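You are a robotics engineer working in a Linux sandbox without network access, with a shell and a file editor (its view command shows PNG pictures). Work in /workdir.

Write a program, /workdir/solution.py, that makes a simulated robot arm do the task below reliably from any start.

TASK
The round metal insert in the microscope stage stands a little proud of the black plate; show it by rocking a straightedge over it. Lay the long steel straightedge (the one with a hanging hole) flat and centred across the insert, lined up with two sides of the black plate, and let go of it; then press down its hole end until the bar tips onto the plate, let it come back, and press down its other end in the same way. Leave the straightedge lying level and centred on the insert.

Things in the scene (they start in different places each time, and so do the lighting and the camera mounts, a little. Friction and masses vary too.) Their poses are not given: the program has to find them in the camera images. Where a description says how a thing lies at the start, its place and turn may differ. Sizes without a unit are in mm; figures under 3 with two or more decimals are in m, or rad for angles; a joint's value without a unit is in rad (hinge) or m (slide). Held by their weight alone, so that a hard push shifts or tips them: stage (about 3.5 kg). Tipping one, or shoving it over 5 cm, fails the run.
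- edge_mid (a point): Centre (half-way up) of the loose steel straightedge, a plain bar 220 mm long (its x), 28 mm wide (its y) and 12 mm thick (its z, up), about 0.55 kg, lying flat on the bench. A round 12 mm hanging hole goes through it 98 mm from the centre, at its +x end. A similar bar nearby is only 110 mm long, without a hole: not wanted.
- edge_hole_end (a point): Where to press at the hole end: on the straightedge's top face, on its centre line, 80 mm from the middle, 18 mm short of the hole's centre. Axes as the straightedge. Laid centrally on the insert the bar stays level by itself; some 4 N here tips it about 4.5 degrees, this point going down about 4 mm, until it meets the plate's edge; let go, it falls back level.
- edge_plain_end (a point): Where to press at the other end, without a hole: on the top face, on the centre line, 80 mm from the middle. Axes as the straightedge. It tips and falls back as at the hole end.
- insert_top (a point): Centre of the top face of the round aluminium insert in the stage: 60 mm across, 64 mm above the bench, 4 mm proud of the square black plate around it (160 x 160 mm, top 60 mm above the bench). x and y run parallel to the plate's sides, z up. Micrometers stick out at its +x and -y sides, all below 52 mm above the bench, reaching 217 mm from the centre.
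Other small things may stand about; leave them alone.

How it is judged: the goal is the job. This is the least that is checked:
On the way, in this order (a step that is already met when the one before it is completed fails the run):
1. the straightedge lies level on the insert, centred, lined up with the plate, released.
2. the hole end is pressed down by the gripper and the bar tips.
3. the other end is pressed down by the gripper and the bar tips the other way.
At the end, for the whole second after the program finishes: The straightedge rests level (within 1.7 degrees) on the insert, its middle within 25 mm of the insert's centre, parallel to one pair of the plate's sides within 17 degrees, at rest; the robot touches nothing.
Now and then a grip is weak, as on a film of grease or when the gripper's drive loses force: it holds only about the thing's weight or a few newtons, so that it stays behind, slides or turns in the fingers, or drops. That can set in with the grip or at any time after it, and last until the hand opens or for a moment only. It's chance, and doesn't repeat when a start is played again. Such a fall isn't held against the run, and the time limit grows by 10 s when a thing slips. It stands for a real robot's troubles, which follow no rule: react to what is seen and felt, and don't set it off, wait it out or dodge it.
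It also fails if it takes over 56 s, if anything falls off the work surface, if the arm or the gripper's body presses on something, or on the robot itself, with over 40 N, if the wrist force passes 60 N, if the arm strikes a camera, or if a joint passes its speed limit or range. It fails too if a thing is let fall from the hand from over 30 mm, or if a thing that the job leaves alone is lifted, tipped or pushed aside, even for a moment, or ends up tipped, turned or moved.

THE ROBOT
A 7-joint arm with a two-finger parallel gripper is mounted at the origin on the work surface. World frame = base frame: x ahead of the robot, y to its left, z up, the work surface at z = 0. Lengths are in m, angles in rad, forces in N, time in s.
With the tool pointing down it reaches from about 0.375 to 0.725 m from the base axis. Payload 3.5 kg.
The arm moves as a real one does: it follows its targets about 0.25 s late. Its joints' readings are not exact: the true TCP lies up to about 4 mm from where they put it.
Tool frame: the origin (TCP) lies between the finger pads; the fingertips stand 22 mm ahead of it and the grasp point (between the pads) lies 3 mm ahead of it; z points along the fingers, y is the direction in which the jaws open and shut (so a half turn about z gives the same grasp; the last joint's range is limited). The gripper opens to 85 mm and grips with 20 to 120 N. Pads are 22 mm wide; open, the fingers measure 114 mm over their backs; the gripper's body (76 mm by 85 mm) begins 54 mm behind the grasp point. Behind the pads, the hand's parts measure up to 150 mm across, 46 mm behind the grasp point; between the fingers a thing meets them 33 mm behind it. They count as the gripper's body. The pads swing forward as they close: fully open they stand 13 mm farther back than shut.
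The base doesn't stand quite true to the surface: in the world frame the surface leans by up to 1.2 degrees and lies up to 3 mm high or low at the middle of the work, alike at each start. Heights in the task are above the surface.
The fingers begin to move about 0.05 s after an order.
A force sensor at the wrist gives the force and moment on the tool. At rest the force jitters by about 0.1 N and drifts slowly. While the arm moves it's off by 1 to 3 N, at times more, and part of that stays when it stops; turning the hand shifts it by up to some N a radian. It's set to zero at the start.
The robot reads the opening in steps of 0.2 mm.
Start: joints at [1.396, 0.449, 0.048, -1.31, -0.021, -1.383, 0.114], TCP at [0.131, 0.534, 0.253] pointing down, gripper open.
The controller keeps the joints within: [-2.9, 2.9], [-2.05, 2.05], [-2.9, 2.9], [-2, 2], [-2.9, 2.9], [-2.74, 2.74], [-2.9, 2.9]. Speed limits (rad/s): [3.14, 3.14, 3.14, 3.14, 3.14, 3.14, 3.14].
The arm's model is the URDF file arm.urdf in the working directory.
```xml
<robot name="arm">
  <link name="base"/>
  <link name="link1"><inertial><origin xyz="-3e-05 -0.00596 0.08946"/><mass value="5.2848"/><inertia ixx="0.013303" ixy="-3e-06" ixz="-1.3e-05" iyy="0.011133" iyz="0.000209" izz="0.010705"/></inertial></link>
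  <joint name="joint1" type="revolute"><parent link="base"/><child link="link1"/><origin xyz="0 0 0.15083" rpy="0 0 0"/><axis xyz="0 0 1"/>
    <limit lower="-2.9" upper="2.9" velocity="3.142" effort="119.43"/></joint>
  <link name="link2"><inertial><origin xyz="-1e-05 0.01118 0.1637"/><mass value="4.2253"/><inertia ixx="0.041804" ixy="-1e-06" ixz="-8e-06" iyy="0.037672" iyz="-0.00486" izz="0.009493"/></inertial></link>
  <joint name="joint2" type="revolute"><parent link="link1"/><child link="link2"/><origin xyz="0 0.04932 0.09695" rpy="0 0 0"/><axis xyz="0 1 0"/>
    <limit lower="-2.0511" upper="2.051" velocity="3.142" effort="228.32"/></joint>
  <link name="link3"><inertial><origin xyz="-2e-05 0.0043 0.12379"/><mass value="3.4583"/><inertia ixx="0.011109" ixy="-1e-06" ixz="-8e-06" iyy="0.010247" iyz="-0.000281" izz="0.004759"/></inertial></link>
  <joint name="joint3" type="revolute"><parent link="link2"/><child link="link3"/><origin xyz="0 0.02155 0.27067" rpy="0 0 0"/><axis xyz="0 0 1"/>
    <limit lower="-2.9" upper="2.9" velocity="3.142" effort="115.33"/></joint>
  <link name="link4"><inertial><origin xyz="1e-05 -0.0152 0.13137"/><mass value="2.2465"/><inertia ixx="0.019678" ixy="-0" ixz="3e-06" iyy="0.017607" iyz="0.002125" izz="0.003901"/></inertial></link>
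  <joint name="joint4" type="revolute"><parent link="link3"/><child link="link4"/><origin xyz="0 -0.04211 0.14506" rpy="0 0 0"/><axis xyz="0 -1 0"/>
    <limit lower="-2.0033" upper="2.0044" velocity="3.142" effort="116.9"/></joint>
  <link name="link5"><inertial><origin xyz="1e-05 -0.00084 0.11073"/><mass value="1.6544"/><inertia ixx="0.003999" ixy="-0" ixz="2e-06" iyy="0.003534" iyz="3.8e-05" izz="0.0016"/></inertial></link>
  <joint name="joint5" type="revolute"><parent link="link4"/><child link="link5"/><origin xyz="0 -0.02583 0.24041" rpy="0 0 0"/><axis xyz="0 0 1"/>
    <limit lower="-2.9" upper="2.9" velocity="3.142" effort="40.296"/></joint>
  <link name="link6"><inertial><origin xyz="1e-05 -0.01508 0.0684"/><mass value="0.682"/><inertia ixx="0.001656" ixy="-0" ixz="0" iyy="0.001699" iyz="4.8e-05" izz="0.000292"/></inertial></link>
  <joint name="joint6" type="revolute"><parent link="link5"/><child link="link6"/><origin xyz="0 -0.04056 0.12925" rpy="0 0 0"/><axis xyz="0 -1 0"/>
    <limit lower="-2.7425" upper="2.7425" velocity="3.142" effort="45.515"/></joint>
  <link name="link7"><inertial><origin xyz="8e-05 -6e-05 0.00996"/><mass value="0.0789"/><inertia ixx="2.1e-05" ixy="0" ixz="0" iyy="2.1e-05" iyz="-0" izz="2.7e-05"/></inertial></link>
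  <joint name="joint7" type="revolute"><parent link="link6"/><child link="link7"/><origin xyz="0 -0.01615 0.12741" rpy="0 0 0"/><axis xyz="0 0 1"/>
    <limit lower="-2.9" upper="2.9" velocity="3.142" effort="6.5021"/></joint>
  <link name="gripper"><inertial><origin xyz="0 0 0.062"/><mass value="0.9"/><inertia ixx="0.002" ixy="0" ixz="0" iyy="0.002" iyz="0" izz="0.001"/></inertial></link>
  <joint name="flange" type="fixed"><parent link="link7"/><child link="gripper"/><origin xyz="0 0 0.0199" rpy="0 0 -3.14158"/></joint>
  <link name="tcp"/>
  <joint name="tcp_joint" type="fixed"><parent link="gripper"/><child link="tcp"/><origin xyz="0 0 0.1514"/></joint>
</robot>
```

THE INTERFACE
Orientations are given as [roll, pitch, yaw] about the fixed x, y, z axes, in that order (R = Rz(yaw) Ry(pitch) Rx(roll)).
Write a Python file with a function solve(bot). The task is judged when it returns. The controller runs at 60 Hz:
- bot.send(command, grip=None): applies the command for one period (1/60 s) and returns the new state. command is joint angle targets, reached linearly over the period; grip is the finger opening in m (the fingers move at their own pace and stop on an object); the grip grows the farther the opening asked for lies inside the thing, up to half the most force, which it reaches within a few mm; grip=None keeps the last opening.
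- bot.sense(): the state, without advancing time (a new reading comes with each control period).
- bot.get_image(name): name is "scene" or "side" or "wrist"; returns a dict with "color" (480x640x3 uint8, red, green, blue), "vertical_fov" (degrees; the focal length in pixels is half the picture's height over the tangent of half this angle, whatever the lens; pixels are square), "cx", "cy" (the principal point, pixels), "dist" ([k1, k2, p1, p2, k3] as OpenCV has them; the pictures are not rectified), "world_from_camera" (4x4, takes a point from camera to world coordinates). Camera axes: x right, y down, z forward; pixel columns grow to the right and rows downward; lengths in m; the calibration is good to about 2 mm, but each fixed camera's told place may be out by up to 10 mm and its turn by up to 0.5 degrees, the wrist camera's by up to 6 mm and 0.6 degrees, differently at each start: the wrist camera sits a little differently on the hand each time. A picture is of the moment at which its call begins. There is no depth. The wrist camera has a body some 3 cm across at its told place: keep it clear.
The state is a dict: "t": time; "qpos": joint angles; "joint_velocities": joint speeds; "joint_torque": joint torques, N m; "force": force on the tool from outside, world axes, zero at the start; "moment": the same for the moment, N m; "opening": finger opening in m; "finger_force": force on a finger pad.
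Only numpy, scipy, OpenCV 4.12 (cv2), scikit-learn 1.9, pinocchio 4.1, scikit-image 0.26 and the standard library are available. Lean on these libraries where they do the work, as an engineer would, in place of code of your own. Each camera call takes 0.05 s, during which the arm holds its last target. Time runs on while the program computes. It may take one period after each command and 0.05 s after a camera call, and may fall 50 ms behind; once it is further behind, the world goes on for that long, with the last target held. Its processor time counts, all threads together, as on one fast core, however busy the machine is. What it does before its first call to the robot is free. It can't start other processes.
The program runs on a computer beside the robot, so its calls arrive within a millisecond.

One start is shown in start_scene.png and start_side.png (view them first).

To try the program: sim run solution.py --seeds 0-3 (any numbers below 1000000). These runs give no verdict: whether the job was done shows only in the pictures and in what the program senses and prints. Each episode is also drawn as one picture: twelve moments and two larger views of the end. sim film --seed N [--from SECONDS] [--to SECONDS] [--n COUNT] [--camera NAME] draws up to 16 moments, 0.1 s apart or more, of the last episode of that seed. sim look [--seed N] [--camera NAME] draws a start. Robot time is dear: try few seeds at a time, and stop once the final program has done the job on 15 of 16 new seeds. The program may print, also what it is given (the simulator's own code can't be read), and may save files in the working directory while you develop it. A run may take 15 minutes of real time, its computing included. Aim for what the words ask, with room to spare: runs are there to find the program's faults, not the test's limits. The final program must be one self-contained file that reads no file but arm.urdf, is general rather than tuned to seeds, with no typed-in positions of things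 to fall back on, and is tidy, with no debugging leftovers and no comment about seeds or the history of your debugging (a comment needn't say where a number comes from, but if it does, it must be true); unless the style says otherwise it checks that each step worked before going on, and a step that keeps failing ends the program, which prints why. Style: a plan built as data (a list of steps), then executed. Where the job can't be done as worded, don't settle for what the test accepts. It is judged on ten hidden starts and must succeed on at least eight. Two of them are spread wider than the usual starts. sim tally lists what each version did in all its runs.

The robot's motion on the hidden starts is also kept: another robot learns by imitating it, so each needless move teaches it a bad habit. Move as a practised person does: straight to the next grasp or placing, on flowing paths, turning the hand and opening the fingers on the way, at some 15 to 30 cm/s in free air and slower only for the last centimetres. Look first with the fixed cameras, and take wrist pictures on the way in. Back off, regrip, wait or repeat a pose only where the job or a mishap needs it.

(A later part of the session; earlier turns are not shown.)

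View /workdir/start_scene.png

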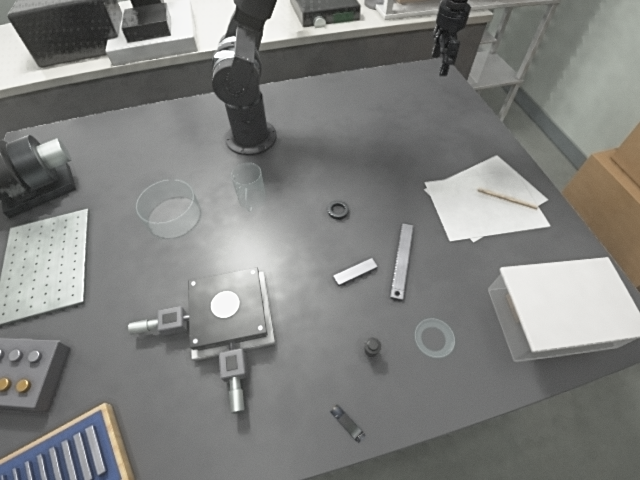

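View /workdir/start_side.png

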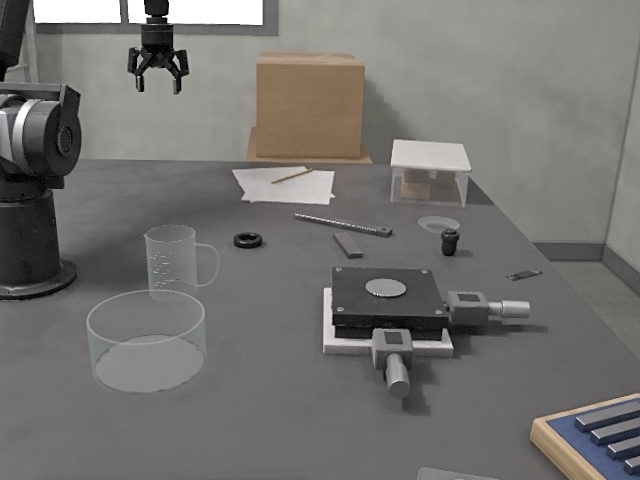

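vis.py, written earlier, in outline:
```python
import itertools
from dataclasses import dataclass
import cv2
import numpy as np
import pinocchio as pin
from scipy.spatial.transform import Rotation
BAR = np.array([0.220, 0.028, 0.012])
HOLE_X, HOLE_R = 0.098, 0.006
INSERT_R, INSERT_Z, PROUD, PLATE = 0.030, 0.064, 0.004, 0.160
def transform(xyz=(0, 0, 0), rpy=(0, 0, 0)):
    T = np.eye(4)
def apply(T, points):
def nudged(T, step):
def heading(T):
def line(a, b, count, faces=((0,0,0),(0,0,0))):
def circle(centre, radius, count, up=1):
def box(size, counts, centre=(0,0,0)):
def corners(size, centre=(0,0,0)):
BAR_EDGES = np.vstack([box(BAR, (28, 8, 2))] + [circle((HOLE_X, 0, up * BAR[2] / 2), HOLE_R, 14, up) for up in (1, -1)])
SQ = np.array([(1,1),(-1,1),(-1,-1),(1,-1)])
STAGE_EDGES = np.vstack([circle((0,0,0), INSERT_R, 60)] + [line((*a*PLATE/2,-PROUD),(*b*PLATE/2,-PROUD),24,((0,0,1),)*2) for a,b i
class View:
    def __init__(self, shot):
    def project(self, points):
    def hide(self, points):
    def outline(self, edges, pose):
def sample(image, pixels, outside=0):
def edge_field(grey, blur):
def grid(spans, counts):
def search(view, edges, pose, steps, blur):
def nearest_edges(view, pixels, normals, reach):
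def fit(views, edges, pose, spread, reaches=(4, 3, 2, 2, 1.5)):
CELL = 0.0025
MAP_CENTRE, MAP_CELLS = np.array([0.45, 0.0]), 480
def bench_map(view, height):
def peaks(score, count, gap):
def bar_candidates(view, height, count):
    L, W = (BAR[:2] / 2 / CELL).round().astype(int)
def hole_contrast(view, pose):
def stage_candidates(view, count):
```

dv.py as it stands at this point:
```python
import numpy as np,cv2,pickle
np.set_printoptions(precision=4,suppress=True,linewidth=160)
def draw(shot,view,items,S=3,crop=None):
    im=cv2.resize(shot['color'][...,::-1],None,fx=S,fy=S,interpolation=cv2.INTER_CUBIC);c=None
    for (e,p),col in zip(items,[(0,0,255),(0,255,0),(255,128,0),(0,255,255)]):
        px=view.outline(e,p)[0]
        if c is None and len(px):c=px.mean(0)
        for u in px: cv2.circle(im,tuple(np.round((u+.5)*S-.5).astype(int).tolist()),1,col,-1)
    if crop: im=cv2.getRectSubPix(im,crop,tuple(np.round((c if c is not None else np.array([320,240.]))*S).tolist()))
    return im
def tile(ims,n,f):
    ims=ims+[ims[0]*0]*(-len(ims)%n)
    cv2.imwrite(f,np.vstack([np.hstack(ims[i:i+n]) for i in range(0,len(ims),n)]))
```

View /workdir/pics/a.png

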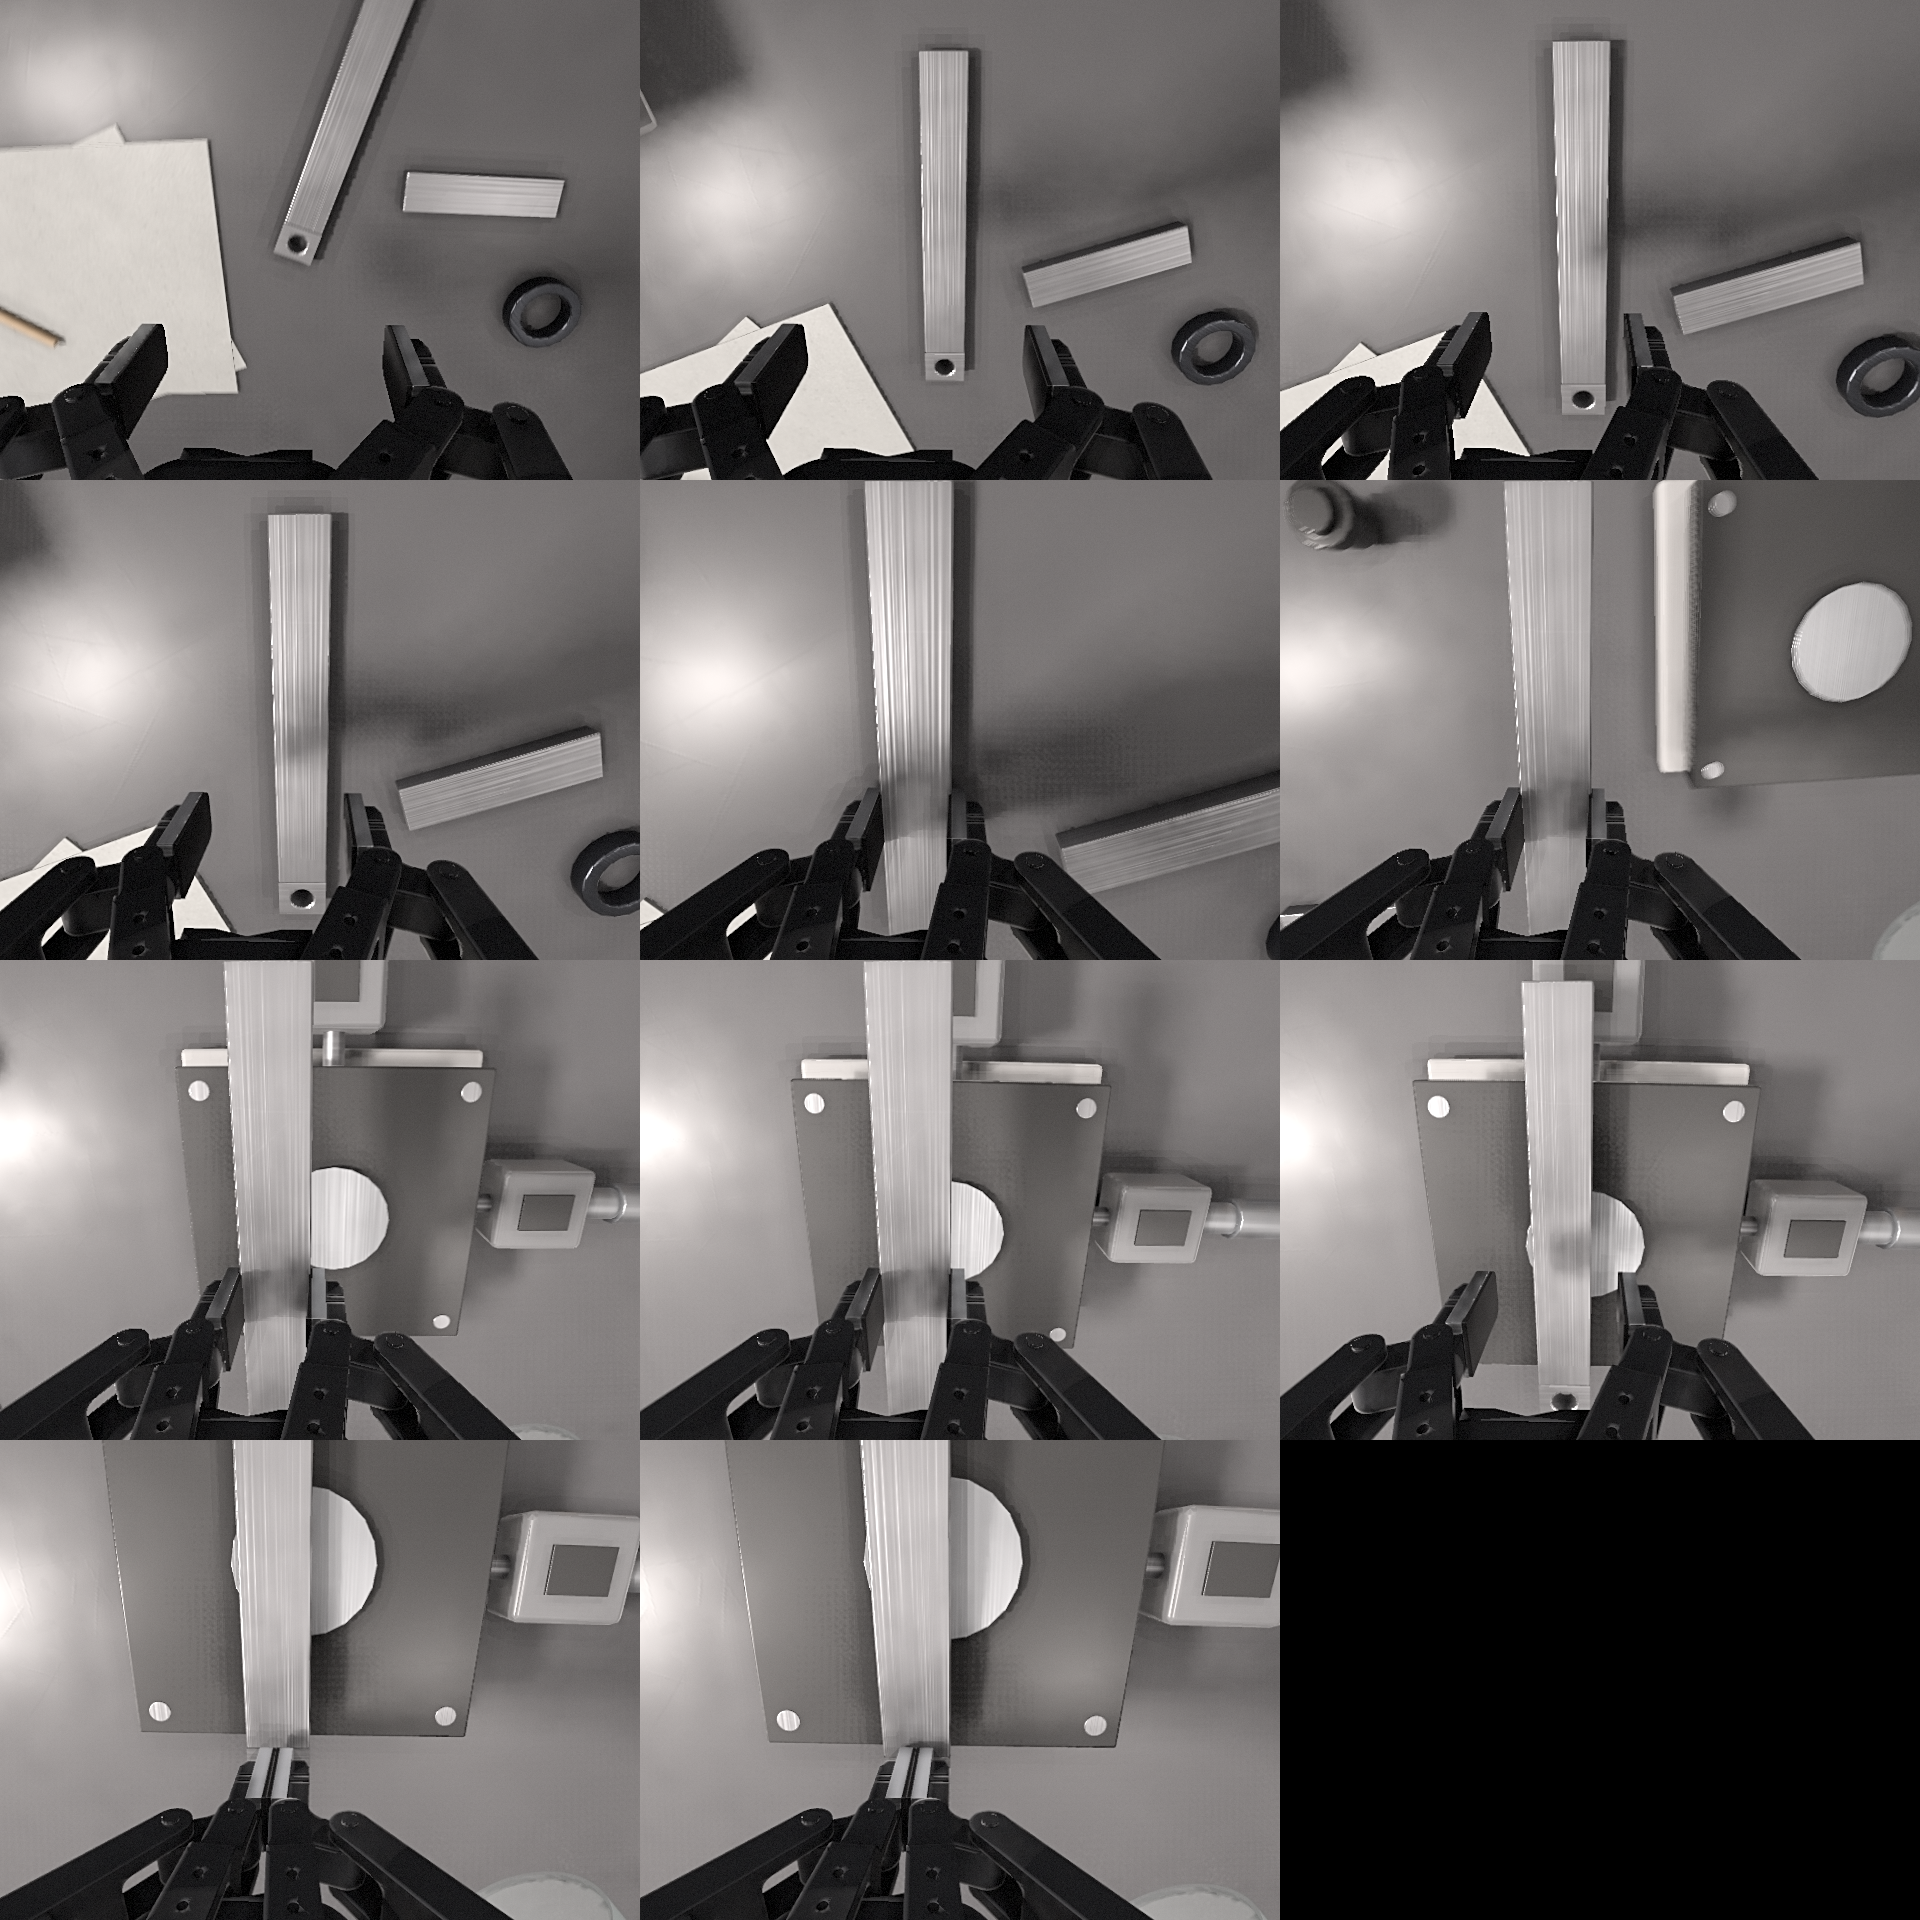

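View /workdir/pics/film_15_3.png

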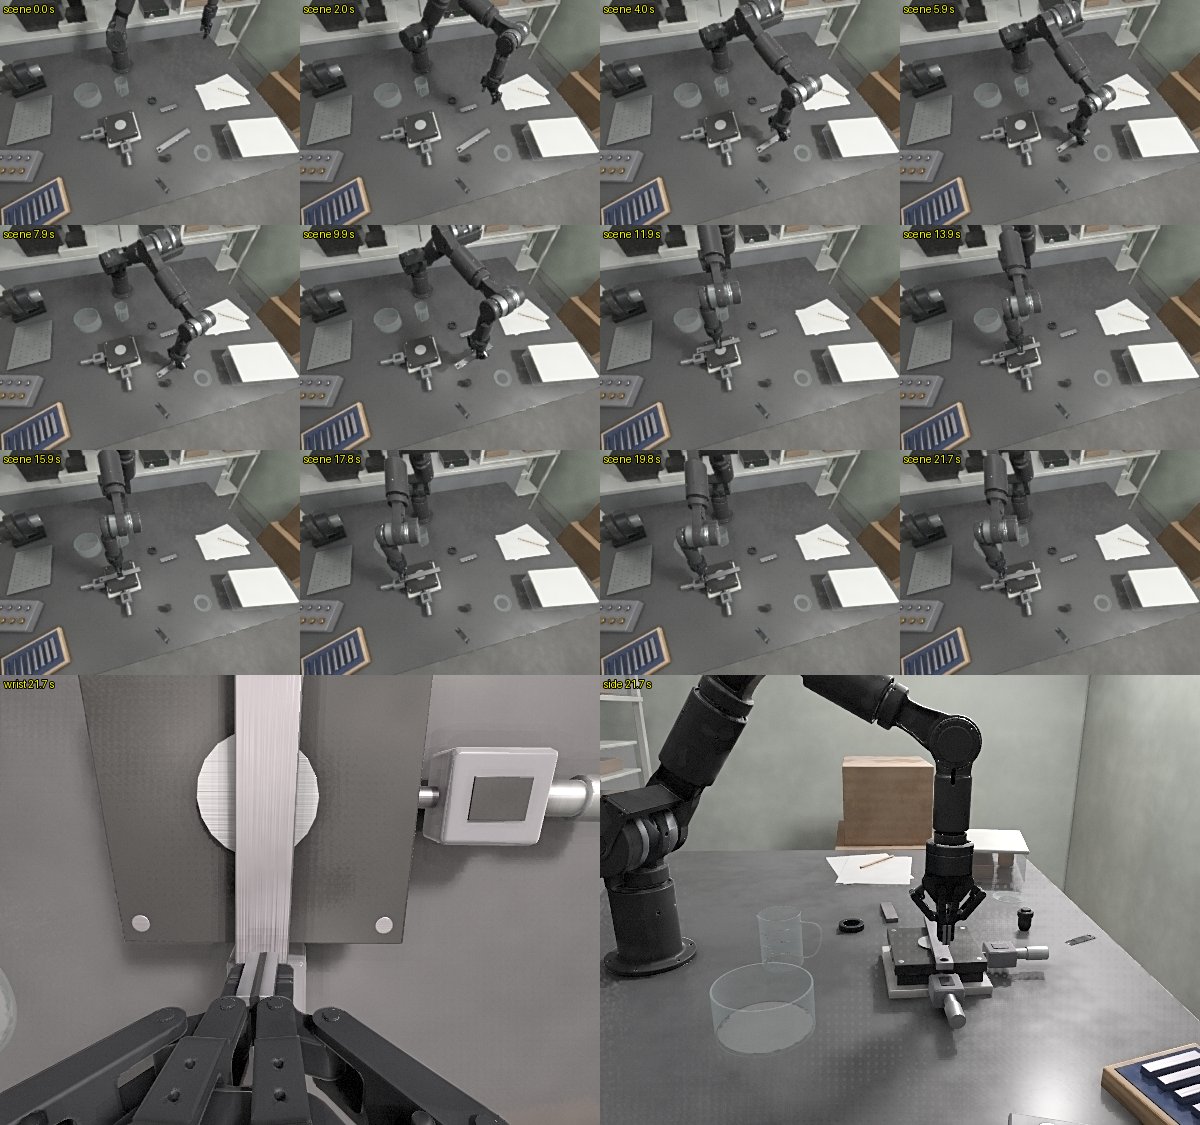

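```bash
cd /workdir; cat > t4.py <<'E'
from vis import *;from dv import *;import glob,time
m=pin.buildModelFromUrdf('arm.urdf');dd=m.createData()
def fk(q):
    pin.framesForwardKinematics(m,dd,q);return dd.oMf[m.getFrameId('tcp')].homogeneous
PADS=np.vstack([line(np.multiply(a,(1,s,1))/1e3,np.multiply(b,(1,s,1))/1e3,n) for s in(1,-1) for a,b,n in [((-7,42.7,9),(7,42.7,9),12),((-11,42.7,4),(-11,42.7,-14),12),((11,49.2,4),(11,49.2,-27),16),((11,44,6.3),(11,48.7,6.3),10),((11,44,-28.5),(11,48.7,-28.5),6)]])
SE=np.vstack([STAGE_EDGES]+[circle((*c*.068,-.003),.005,12) for c in SQ])
ims=[];ws=[]
def rp(p):return np.round(p[:3,3]*1e3,1),np.round(np.degrees(pin.rpy.matrixToRpy(p[:3,:3])),2)
for f in sorted(glob.glob('data/ex_*')):
    L,I,b,st=pickle.load(open(f,'rb'));print(f,rp(b),rp(st))
    for tag in('bench','close','place','press'):
        print(tag,'minz',min(H[2,3] for t,p,q,H,s in L if t==tag),[ (H[:3,3],s['opening']) for t,p,q,H,s in L if t==tag][-1])
    print('press first',[H[:3,3] for t,p,q,H,s in L if t=='press' and s['force'][2]>2.5][0])
    for n,tag,s,r in I:
        if n!='wrist':continue
        w=View(r);T=fk(s['qpos'])
        if tag=='start':
            p,sc=search(w,PADS,T,grid([.008]*3+[0]*3,[17]*3+[1]*3),1.5);p,q=fit([w],PADS,p,[.005]*3+[1e-5,1e-5,.005]);C=np.linalg.inv(p)@w.pose;M0=np.linalg.inv(T)@w.pose
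            print('pads',rp(np.linalg.inv(T)@p),q);ws.append(draw(r,w,[(PADS,p)],4,(1400,500)));continue
        dm=np.abs(np.linalg.inv(T)@w.pose-M0).max()
        w.pose=T@C
        for sg in(1,-1):
            w.hide(apply(T,corners(np.array([.03,.02,.06]),(0,sg*(s['opening']/2+.009),-.008))))
            w.hide(apply(T,corners(np.array([.04,.05,.06]),(0,sg*(s['opening']/2+.023),-.04))))
        t=time.process_time()
        if tag.startswith('bar'):E,p0=BAR_EDGES,(b if hole_contrast(View(I[0][3]),b)>2 else b@transform(rpy=(0,0,np.pi)))
        elif tag=='held':E,p0=BAR_EDGES,T@transform((0,0,.019),(np.pi,0,0))
        else:
            E,p0=SE,st
            if tag.startswith('stage'):w.hide(apply(T,corners(BAR+.004,(0,0,.019))))
        p,sc=search(w,E,p0,grid([.02,.02,.004,0,0,.02],[21,21,3,1,1,3]),2);p,q=fit([w],E,p,[.005]*3+[.012,.012,.03])
        print(f'{tag:9s}',*rp(p),round(q,2),round(time.process_time()-t,3),round(dm,5))
        if tag not in('held','press','pre'):ims.append(draw(r,w,[(E,p)],1.3)[:560,200:650])
tile(ims[:16],4,'pics/a.png');tile(ws,1,'pics/b.png')
E
OMP_NUM_THREADS=1 python3 t4.py
```

View /workdir/pics/a.png

```text
data/ex_543.pkl (array([543.2, 352.9,   6. ]), array([ -0.  ,  -0.  , 151.88])) (array([ 602.3, -138.4,   64. ]), array([  0.  ,  -0.  , -13.45]))
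bench minz 0.023873875185652926 (array([0.5429, 0.3522, 0.0284]), 0.055104)
close minz 0.02857557147771883 (array([0.5433, 0.3525, 0.0302]), 0.026076000000000002)
place minz 0.0924890330483909 (array([ 0.6027, -0.1387,  0.0925]), 0.026076000000000002)
press minz 0.09702388569487083 (array([ 0.5245, -0.1199,  0.1195]), 0.0)
press first [ 0.5244 -0.1198  0.1011]
pads (array([-4.7,  3.4,  0.4]), array([-0.  , -0.  ,  0.25])) 0.7530731282063893
bar_mv    [547.1 339.9   6.7] [  0.04  -0.03 151.48] 0.94 0.014 2e-05
bar       [548.2 340.3  10.1] [  0.03  -0.24 151.84] 0.88 0.012 1e-05
bar_mv    [543.5 334.9   9. ] [  0.02  -0.06 151.87] 0.57 0.013 1e-05
bar       [547.  341.2   8.7] [  0.02  -0.31 151.87] 0.86 0.013 1e-05
held      [546.8 342.5  15.2] [ -0.03   0.06 -28.56] 0.56 0.01 1e-05
stage_mv  [ 601.7 -152.1   65.9] [  0.34  -0.35 -14.58] 0.53 0.015 0.0
stage_mv  [ 601.7 -150.3   65.3] [  0.21  -0.25 -14.26] 0.78 0.014 1e-05
stage     [ 601.7 -149.7   65.3] [ -0.11  -0.34 -14.25] 0.81 0.011 0.0
laid      [ 601.6 -149.7   65.2] [ -0.05  -0.5  -14.24] 0.69 0.014 1e-05
pre       [ 601.6 -149.8   64.4] [ -0.08  -0.18 -14.15] 0.66 0.013 1e-05
press     [ 601.6 -149.8   63.9] [ -0.26   0.02 -14.12] 0.68 0.013 2e-05
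data/ex_557.pkl (array([557.4, 253.2,   6. ]), array([  0.  ,   0.  , 134.39])) (array([ 672.1, -134.8,   64. ]), array([ -0.  ,   0.  , -14.72]))
bench minz 0.023559246505939657 (array([0.557 , 0.2527, 0.0283]), 0.055104)
close minz 0.028459177604571534 (array([0.5575, 0.2535, 0.0301]), 0.026076000000000002)
place minz 0.09370013391211032 (array([ 0.6725, -0.1351,  0.0937]), 0.026076000000000002)
press minz 0.09762086257470332 (array([ 0.5948, -0.1144,  0.1198]), 0.0)
press first [ 0.5948 -0.1142  0.102 ]
pads (array([0.6, 2.9, 4. ]), array([ 0.  , -0.  , -0.08])) 0.7540823558229022
bar_mv    [569.8 245.9   8.8] [  0.01  -0.06 134.18] 0.8 0.012 2e-05
bar       [569.7 246.2   8.1] [ -0.22  -0.27 134.29] 0.88 0.013 0.0
bar_mv    [569.8 246.    8.3] [ -0.21  -0.36 134.24] 0.83 0.014 1e-05
bar       [569.8 246.1   8.6] [ -0.29  -0.44 134.27] 0.81 0.012 1e-05
held      [568.2 243.6   6.1] [  0.03   0.09 -45.24] 0.67 0.011 1e-05
stage_mv  [ 678.2 -137.6   64. ] [ -0.02  -0.19 -14.59] 0.83 0.015 1e-05
stage_mv  [ 678.1 -136.2   66.5] [ -0.12  -0.16 -14.39] 0.91 0.011 0.0
stage     [ 678.1 -136.2   66.5] [ -0.04  -0.13 -14.36] 0.89 0.011 1e-05
laid      [ 678.1 -136.5   66.3] [  0.14  -0.42 -14.33] 0.71 0.015 1e-05
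pre       [ 678.  -136.4   65.4] [  0.23   0.06 -14.38] 0.72 0.014 1e-05
press     [ 678.  -136.5   65.5] [  0.22   0.03 -14.39] 0.74 0.013 1e-05
data/ex_681.pkl (array([681.3, 180.7,   6. ]), array([  0.  ,   0.  , 109.44])) (array([546.5, -84.8,  64. ]), array([ 0.  , -0.  ,  3.06]))
bench minz 0.024796556849766282 (array([0.6808, 0.1803, 0.0292]), 0.055104)
close minz 0.02932484537638022 (array([0.6804, 0.1802, 0.0309]), 0.026076000000000002)
place minz 0.09186958551515581 (array([ 0.5465, -0.0848,  0.0919]), 0.026076000000000002)
press minz 0.09763014034963352 (array([ 0.5508, -0.1647,  0.1195]), 0.0)
press first [ 0.5508 -0.1648  0.1012]
pads (array([ 0.2,  2.8, -3.2]), array([ 0.  , -0.  , -0.08])) 0.7233181810006499
bar_mv    [682.7 171.7   0.7] [  0.04   0.02 -71.3 ] 0.66 0.01 1e-05
bar       [680.9 174.1   8.7] [ -0.19  -0.35 -70.79] 0.82 0.012 2e-05
bar_mv    [680.9 174.2   8.7] [ -0.23  -0.31 -70.77] 0.78 0.013 1e-05
bar       [680.9 174.3   8.7] [ -0.26  -0.3  -70.77] 0.66 0.013 1e-05
held      [679.  180.2   4.8] [  0.41   0.08 109.18] 0.63 0.011 1e-05
stage_mv  [541.9 -90.2  64.8] [ 0.02 -0.    2.27] 0.82 0.01 1e-05
stage_mv  [542.6 -89.3  64.7] [ 0.07 -0.01  2.52] 0.79 0.013 1e-05
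stage     [542.5 -89.2  64.8] [ 0.01 -0.15  2.5 ] 0.84 0.012 1e-05
laid      [542.6 -89.3  64.7] [ 0.2  -0.17  2.54] 0.7 0.014 1e-05
pre       [542.8 -89.   64.4] [-0.13 -0.1   2.51] 0.7 0.014 1e-05
press     [542.8 -89.   64.4] [-0.19 -0.11  2.54] 0.68 0.013 1e-05
```

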